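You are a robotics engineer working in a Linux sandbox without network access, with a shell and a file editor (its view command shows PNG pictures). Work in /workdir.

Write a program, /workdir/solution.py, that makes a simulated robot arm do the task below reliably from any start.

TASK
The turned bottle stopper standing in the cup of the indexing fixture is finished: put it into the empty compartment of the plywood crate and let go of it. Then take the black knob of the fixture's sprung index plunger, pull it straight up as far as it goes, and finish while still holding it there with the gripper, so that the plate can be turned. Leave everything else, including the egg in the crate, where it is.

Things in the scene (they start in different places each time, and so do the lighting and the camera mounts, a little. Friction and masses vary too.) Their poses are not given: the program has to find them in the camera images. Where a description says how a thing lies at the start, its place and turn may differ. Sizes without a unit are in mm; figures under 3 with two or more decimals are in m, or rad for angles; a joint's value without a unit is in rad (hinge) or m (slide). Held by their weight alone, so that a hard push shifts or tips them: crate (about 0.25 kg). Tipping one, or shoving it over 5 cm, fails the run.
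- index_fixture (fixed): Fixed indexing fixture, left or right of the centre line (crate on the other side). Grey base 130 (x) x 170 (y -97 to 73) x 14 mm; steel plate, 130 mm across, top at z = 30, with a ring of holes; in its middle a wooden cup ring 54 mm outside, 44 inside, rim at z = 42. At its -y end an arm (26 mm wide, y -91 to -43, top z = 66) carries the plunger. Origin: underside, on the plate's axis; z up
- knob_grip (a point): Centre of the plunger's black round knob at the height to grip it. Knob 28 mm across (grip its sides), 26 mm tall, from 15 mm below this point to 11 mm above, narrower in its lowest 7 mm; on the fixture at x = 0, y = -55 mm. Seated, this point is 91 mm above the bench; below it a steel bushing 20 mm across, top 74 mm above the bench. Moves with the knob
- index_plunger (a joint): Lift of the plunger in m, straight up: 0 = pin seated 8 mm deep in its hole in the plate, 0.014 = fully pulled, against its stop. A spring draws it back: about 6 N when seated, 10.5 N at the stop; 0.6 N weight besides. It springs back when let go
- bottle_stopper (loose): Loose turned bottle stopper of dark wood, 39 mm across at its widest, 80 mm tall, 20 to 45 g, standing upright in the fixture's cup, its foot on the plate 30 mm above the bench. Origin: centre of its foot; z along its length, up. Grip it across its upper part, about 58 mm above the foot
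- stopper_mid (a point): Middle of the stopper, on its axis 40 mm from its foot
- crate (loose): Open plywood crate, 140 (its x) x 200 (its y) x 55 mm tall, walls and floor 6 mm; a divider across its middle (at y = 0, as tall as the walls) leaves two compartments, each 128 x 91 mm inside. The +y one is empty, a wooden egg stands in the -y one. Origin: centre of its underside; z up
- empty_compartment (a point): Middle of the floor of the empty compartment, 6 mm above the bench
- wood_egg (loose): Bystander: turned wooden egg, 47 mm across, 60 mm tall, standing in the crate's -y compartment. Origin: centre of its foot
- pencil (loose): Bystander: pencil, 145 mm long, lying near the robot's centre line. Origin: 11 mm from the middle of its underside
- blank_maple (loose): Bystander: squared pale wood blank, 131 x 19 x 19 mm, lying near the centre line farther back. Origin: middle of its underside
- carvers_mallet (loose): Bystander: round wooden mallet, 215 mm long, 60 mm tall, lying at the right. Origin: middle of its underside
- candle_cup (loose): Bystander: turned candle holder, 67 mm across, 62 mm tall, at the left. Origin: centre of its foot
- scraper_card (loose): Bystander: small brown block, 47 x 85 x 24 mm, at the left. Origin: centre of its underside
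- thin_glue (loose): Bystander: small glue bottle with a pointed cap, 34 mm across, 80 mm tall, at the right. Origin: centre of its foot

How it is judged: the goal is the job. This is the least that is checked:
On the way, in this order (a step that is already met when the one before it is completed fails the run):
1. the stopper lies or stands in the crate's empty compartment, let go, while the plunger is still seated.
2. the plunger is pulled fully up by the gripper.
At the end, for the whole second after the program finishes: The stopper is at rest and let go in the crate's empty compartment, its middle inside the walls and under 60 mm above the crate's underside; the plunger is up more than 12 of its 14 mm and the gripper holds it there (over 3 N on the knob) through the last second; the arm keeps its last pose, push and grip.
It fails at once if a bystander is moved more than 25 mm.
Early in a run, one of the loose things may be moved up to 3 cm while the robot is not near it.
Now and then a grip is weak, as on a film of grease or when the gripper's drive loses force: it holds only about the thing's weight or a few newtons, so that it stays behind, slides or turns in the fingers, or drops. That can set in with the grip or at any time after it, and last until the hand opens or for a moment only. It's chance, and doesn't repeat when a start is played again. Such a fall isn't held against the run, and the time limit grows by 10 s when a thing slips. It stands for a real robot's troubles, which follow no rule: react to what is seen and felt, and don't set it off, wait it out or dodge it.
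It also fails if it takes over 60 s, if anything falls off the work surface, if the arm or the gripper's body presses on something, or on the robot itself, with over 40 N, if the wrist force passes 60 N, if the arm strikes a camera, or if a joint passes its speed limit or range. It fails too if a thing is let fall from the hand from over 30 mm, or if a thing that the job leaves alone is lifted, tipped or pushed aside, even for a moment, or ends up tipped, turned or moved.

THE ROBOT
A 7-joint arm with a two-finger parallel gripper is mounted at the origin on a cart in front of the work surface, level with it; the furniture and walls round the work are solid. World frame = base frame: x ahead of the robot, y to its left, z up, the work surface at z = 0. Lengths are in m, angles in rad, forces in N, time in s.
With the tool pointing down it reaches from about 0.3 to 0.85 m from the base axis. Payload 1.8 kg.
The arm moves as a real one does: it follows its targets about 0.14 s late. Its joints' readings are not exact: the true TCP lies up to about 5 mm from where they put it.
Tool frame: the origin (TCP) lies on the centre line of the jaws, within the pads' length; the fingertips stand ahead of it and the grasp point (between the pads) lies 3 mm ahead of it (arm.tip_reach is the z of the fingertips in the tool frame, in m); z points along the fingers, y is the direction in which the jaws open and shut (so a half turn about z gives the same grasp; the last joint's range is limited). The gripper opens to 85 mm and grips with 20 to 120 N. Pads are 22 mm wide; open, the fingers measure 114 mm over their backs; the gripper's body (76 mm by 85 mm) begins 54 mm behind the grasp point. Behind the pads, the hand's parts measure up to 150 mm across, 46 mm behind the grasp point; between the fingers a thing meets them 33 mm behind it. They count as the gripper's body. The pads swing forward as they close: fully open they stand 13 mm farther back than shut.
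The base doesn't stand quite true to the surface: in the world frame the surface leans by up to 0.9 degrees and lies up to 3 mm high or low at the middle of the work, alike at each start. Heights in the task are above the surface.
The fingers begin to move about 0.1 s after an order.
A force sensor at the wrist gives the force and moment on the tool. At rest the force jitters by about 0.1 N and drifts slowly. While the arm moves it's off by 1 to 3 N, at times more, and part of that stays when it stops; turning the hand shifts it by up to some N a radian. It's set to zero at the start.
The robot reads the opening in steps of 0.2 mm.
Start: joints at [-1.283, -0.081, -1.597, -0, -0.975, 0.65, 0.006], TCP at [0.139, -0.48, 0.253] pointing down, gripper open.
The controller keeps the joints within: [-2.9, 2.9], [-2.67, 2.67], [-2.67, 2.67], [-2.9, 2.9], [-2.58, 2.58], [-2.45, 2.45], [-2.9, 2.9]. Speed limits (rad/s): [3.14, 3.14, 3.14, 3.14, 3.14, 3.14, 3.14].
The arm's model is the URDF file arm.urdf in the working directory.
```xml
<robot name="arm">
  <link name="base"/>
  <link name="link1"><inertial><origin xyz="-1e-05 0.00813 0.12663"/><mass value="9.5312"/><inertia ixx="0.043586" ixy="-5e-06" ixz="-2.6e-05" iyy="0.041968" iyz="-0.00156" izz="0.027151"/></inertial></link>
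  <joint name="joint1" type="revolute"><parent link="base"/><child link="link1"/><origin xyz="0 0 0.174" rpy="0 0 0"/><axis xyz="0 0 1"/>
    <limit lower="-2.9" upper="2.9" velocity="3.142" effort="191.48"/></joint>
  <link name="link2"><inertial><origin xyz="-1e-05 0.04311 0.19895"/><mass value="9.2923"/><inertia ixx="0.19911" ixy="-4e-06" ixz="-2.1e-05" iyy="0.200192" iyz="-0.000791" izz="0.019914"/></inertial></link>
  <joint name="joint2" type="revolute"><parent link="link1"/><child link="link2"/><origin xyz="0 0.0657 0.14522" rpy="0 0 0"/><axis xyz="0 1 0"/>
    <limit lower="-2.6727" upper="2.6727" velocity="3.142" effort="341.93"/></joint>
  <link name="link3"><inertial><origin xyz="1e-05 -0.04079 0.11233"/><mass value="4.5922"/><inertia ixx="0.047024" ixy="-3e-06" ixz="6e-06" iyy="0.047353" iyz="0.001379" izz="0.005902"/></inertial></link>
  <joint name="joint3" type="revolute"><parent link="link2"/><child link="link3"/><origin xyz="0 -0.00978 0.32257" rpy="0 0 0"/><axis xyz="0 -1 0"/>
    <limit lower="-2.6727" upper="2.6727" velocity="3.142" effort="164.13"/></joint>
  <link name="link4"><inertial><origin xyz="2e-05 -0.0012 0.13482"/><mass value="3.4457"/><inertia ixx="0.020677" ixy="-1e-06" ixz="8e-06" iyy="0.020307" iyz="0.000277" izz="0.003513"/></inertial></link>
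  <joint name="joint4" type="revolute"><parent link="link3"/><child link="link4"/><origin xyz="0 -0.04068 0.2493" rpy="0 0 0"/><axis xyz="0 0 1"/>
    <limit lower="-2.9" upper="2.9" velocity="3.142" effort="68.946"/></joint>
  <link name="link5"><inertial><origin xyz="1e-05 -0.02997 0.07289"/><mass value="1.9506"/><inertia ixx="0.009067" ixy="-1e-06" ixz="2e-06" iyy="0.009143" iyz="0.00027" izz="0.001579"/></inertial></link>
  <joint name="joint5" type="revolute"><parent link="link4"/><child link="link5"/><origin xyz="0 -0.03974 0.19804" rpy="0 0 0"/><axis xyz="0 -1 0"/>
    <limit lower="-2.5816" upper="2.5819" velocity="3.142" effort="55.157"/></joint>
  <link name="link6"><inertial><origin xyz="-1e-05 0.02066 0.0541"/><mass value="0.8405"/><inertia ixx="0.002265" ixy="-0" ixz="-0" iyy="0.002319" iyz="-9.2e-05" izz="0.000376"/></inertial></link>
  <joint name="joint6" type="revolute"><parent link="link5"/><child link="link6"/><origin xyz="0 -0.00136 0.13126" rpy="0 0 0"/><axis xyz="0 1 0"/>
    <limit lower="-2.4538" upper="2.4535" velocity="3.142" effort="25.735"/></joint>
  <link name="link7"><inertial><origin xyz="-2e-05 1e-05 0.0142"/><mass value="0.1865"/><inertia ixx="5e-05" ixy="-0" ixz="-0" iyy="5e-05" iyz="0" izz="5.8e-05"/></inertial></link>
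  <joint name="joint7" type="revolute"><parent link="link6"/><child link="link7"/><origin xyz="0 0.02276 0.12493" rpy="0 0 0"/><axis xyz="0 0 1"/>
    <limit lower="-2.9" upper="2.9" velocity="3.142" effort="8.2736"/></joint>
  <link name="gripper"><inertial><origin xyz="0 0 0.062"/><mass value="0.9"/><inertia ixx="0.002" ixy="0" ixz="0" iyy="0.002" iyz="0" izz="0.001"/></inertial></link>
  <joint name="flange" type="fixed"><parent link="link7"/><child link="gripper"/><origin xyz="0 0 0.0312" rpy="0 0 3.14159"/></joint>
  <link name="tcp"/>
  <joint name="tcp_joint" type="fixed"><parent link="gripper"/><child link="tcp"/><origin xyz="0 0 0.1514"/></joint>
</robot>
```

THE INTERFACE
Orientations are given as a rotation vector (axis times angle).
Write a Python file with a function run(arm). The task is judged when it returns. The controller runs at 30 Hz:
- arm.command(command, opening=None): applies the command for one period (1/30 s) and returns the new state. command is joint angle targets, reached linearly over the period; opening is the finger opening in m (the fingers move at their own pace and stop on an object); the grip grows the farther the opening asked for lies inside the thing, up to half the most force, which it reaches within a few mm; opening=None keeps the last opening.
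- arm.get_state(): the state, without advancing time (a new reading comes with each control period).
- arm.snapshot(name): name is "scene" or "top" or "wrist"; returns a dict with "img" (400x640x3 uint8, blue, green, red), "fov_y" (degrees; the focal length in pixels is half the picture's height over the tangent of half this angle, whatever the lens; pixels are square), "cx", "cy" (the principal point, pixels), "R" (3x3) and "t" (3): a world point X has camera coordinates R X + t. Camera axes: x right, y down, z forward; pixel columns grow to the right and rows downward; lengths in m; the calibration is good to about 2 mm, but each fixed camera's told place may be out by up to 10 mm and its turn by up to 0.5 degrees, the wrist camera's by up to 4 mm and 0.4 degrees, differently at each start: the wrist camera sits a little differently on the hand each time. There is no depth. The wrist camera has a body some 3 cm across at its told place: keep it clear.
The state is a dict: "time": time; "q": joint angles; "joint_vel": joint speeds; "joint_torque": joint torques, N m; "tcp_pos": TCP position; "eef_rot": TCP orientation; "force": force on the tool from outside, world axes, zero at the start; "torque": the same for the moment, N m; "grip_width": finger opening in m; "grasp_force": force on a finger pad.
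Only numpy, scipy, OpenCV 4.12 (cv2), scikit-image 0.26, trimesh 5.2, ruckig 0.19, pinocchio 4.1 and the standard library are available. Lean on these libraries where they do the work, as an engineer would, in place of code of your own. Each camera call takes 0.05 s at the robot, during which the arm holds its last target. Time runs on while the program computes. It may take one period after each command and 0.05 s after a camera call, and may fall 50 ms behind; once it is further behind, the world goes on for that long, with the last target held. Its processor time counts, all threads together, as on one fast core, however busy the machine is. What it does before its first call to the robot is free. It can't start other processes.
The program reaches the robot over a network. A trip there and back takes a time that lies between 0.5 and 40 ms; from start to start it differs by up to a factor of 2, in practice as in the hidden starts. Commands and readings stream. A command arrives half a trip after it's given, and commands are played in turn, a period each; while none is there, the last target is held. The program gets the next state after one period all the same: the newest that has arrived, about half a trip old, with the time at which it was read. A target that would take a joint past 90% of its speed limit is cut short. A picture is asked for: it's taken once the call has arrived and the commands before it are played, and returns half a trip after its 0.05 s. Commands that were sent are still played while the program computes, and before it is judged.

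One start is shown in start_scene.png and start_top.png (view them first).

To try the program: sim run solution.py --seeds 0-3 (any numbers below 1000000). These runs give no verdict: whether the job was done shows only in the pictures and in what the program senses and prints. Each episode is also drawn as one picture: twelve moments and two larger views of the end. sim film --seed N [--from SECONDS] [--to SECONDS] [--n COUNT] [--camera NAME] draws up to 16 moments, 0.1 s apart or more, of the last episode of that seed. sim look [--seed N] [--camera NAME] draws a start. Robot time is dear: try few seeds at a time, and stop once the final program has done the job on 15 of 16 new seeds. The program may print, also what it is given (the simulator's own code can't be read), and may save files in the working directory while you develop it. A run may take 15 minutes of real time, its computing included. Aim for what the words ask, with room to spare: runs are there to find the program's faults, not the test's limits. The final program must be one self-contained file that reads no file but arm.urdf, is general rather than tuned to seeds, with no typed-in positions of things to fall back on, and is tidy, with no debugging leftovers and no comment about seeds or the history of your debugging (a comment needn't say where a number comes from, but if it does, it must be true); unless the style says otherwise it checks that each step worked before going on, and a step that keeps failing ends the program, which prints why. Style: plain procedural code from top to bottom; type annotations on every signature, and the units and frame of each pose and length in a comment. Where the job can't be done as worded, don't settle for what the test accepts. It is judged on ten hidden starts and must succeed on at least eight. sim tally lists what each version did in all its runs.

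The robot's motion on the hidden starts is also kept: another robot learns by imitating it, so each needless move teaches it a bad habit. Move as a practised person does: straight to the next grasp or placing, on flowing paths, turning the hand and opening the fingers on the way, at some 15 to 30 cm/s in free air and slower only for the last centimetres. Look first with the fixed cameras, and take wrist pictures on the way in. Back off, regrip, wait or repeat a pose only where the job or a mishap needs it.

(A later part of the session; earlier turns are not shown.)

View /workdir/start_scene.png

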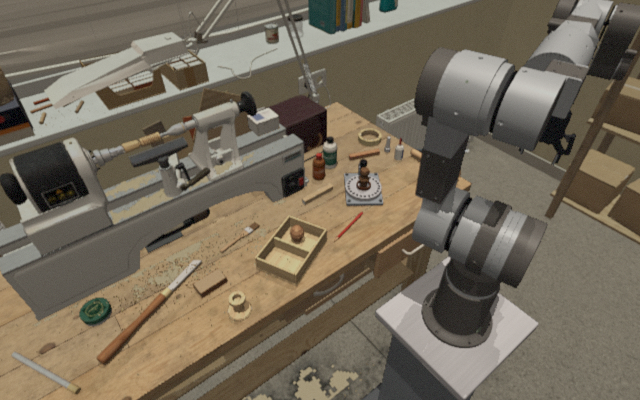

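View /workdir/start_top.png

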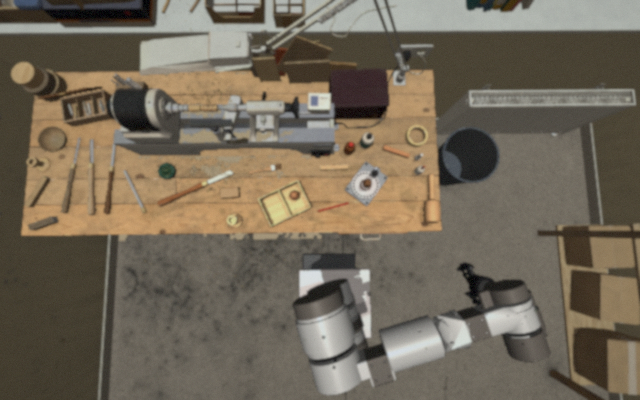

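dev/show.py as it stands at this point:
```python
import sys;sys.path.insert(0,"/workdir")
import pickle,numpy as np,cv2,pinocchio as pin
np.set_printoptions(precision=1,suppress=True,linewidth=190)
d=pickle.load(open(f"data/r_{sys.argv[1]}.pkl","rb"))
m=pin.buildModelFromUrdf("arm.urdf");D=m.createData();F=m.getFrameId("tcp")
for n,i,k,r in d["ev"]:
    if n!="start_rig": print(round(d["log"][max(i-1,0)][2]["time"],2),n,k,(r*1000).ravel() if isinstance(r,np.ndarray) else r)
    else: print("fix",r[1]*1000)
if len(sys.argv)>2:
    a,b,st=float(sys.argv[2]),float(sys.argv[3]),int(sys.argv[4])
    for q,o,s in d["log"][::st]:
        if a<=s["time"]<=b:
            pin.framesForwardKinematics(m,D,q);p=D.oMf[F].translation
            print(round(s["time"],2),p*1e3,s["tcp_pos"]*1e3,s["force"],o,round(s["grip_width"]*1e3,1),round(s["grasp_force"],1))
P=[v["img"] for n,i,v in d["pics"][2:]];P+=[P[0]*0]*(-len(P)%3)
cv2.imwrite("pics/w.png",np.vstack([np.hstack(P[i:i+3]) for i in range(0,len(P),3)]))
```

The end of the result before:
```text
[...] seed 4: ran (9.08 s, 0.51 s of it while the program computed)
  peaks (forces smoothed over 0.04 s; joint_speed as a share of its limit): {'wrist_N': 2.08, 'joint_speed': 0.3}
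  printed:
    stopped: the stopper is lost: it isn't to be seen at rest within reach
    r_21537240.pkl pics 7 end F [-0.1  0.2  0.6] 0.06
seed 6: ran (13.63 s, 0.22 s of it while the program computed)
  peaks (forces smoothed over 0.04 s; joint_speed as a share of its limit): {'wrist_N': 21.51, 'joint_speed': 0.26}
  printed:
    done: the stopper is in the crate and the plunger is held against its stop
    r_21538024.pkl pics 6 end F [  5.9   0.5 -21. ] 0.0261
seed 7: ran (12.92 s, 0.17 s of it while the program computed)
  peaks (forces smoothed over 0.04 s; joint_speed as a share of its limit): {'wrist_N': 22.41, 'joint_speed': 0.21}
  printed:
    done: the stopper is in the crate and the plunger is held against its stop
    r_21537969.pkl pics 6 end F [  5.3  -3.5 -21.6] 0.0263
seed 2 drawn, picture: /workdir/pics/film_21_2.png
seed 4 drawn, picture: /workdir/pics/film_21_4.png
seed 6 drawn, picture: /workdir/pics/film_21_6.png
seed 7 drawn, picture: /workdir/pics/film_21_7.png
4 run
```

```bash
cd /workdir; python3 dev/show.py 21537969 8.8 13 2;python3 dev/show.py 21537240; python3 dev/t3.py data/r_21537240.pkl
```

View /workdir/pics/w.png

```text
fix [-0.5 -1.2 -3. ]
0.33 spot_fixture 2 [480. -96.   0.   0.]
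0.33 spot_crate 2 [518.7 155.8   0.9 349.1]
2.27 measure_fixture 3 [478.7 -92.2   0.9 -50.5]
2.27 measure_bench_redness 3 0.2572845952674099
2.27 stopper_in_cup 3 [ 479.2  -92.4   30.9    0.     0.  1000. ]
3.24 lower 3 None
3.61 close_hand 3 True
3.61 take_stopper 3 [    0.    -0.    61.     0.     0. -1000.]
3.61 set_down_pose 3 [  502.1   201.4    67.9 -1288.5]
5.34 measure_crate 4 [520.7 150.2   0.9 314.2]
5.34 stopper_in_hand 4 [    0.    -0.    61.     0.     0. -1000.]
5.34 set_down_pose 4 [  505.7   196.3    67.9 -1289.7]
6.78 lower 4 None
7.54 compartment_filled 5 True
9.04 measure_fixture 6 [478.7 -92.1   0.1 -50.9]
9.84 lower 6 None
10.21 close_hand 6 True
11.61 pull_knob 6 True
8.81 [484.1 -74.3 160.9] [489.3 -32.9 164.1] [-0.1  0.   0.3] 0.06 60.0 0.0
8.88 [482.8 -92.8 160.9] [487.9 -51.5 164. ] [ 1.2 -0.6  0.3] 0.06 60.0 0.0
8.94 [ 481.6 -110.4  160.9] [485.4 -70.  164. ] [-0.4 -0.2  0.6] 0.06 60.0 0.0
9.01 [ 480.3 -125.3  160.9] [482.8 -88.2 163.3] [0.5 0.5 0.2] 0.06 60.0 0.0
9.14 [ 479.1 -136.2  160.9] [ 479.4 -120.4  162.6] [ 1. -2. -0.] 0.05 60.0 0.0
9.21 [ 478.1 -143.2  159.9] [ 478.3 -128.2  162.4] [-0.1 -0.1 -0.8] 0.05 60.0 0.0
9.28 [ 477.  -146.3  156.3] [ 478.  -134.7  162.2] [ 0.4 -0.1 -0.7] 0.05 54.1 0.0
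9.34 [ 476.1 -147.   148.8] [ 476.6 -140.9  160.9] [ 0.6 -1.   0.4] 0.05 50.0 0.0
9.41 [ 475.9 -147.   138.1] [ 475.1 -143.9  157.9] [-1.7  0.5  0. ] 0.05 50.0 0.0
9.47 [ 475.9 -147.   125.8] [ 478.5 -146.9  153.9] [ 0.2 -0.8  1.1] 0.05 50.0 0.0
9.54 [ 475.9 -147.   113.8] [ 479.7 -147.6  144.4] [1.2 0.3 0.9] 0.05 50.0 0.0
9.61 [ 475.9 -147.   103.8] [ 477.3 -147.   130.6] [-0.8  0.8  0.2] 0.05 50.0 0.0
9.68 [ 475.9 -147.    97.3] [ 475.4 -146.2  117. ] [-0.2  0.7 -0.4] 0.05 50.0 0.0
9.74 [ 475.9 -147.    94.6] [ 474.6 -146.   106.1] [-0.1 -0.  -1.1] 0.05 50.0 0.0
9.81 [ 475.9 -147.    94.1] [ 474.3 -146.    98.8] [-0.  -0.2 -1.2] 0.05 50.0 0.0
9.88 [ 475.9 -147.    94.1] [ 474.7 -146.2   95.4] [ 0.2  0.  -0.5] 0.0 50.0 0.0
9.94 [ 475.9 -147.    94.1] [ 475.6 -146.6   94.8] [ 0.1  0.  -0. ] 0.0 50.0 0.0
10.01 [ 475.9 -147.    94.1] [ 476.6 -146.9   95.1] [0.3 0.4 0.1] 0.0 44.2 0.0
10.07 [ 475.9 -147.    94.1] [ 476.8 -147.    95. ] [-0.   0.2 -0.2] 0.0 34.2 0.0
10.14 [ 475.9 -147.    94.1] [ 474.9 -147.5   95.3] [-5.4 -0.3 -3.5] 0.0 26.3 59.5
10.21 [ 475.9 -147.    94.1] [ 474.9 -147.4   95.2] [-6.2 -2.1 12.1] 0.0 26.3 61.3
10.28 [ 475.7 -147.1   94.4] [ 475.  -147.4   95.2] [-5.9 -1.3  7.3] 0.0 26.3 60.9
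10.34 [ 475.  -147.3   96.2] [ 474.9 -147.4   95.2] [-5.8 -1.1  9.1] 0.0 26.3 61.0
10.41 [ 474.9 -147.4   98.8] [ 474.9 -147.5   95.2] [-5.4 -0.5  8.4] 0.0 26.3 61.0
10.47 [ 474.9 -147.4  101.5] [ 474.9 -147.5   95.2] [-4.5  0.3  6.4] 0.0 26.3 60.8
10.54 [ 474.9 -147.4  104.1] [ 474.9 -147.5   95.3] [-2.4 -0.4 -2.2] 0.0 26.3 59.8
10.61 [ 474.9 -147.4  106.7] [ 474.8 -147.4   95.8] [ 1.  -1.4 -7.4] 0.0 26.3 59.4
10.68 [ 474.9 -147.4  108.1] [ 474.7 -147.4   98.4] [ 2.1 -1.8 -7.2] 0.0 26.3 59.3
10.74 [ 474.9 -147.4  108.2] [ 474.6 -147.4  101. ] [ 3.1 -2.1 -8.7] 0.0 26.3 59.4
10.81 [ 474.9 -147.4  108.4] [ 474.6 -147.4  103.8] [ 2.4 -2.2 -9.2] 0.0 26.3 59.4
10.88 [ 474.9 -147.4  108.9] [ 474.6 -147.4  105.4] [  2.9  -2.2 -10.1] 0.0 26.3 59.5
10.94 [ 474.9 -147.4  109.4] [ 474.6 -147.4  106.3] [  3.3  -2.2 -10.4] 0.0 26.3 59.5
11.01 [ 474.9 -147.4  109.8] [ 474.6 -147.4  107.2] [  3.4  -2.1 -10.8] 0.0 26.3 59.5
11.07 [ 474.9 -147.4  110.3] [ 474.6 -147.4  108. ] [  3.2  -2.  -11.1] 0.0 26.3 59.5
11.14 [ 474.9 -147.4  110.8] [ 474.6 -147.4  108.8] [  3.1  -2.2 -11.7] 0.0 26.3 59.5
11.21 [ 474.9 -147.4  111.2] [ 474.6 -147.4  109.4] [  3.1  -2.1 -15. ] 0.0 26.3 59.8
11.28 [ 474.9 -147.4  111.7] [ 474.6 -147.4  109.4] [  3.9  -2.6 -15.3] 0.0 26.3 60.2
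11.34 [ 474.9 -147.4  111.4] [ 474.6 -147.4  109.5] [  4.9  -3.2 -19.9] 0.0 26.3 60.1
11.41 [ 474.9 -147.4  111.4] [ 474.5 -147.4  109.5] [  5.3  -3.5 -21.6] 0.0 26.3 60.2
11.47 [ 474.9 -147.4  111.4] [ 474.5 -147.4  109.5] [  5.3  -3.3 -21.6] 0.0 26.3 60.2
11.54 [ 474.9 -147.4  111.4] [ 474.5 -147.4  109.5] [  5.3  -3.4 -21.8] 0.0 26.3 60.2
11.61 [ 474.9 -147.4  111.4] [ 474.5 -147.4  109.5] [  5.3  -3.5 -21.6] 0.0 26.3 60.2
fix [ 0.5 -2.9  0.9]
0.39 spot_fixture 2 [ 438.1  263.8    0.  -174.5]
0.39 spot_crate 2 [ 581.8 -242.9    1.3 -349.1]
3.39 measure_fixture 3 [ 443.9  268.9    1.3 -146.6]
3.39 measure_bench_redness 3 0.2604149461114414
3.39 stopper_in_cup 3 None
3.77 stopper_in_cup 4 None
3.77 measure_crate 4 None
3.77 stray_stopper 4 None
4.71 stopper_in_cup 5 None
4.71 measure_crate 5 None
4.71 stray_stopper 5 None
5.19 stopper_in_cup 6 None
5.19 measure_crate 6 None
5.19 stray_stopper 6 None
7.47 stopper_in_cup 7 None
7.47 measure_crate 7 [ 592.4 -248.9    1.3 -314.2]
7.47 stray_stopper 7 None
data/r_21537240.pkl
   top fixture 0.88
   knob dark [4.26, 5.4]
   top crate 1.71 second 0.99
   notch [0.4, 0.8, 0.41] holes 16 res 0.1
   cup share 0.77 [ 1.2  0.8 30. ]
      d [5.8 5.1 1.3 1.6]
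   crate score 0.0 second 0.0 [-0.064 -0.03  -0.001 -0.244]
   crate score 0.0 second 0.0 [-0.064 -0.03  -0.001 -0.244]
   crate score 0.0 second 0.0 [-0.064 -0.03  -0.001 -0.244]
   crate score 2.44 second 1.57 [ 0.011 -0.006 -0.001  0.035]
```

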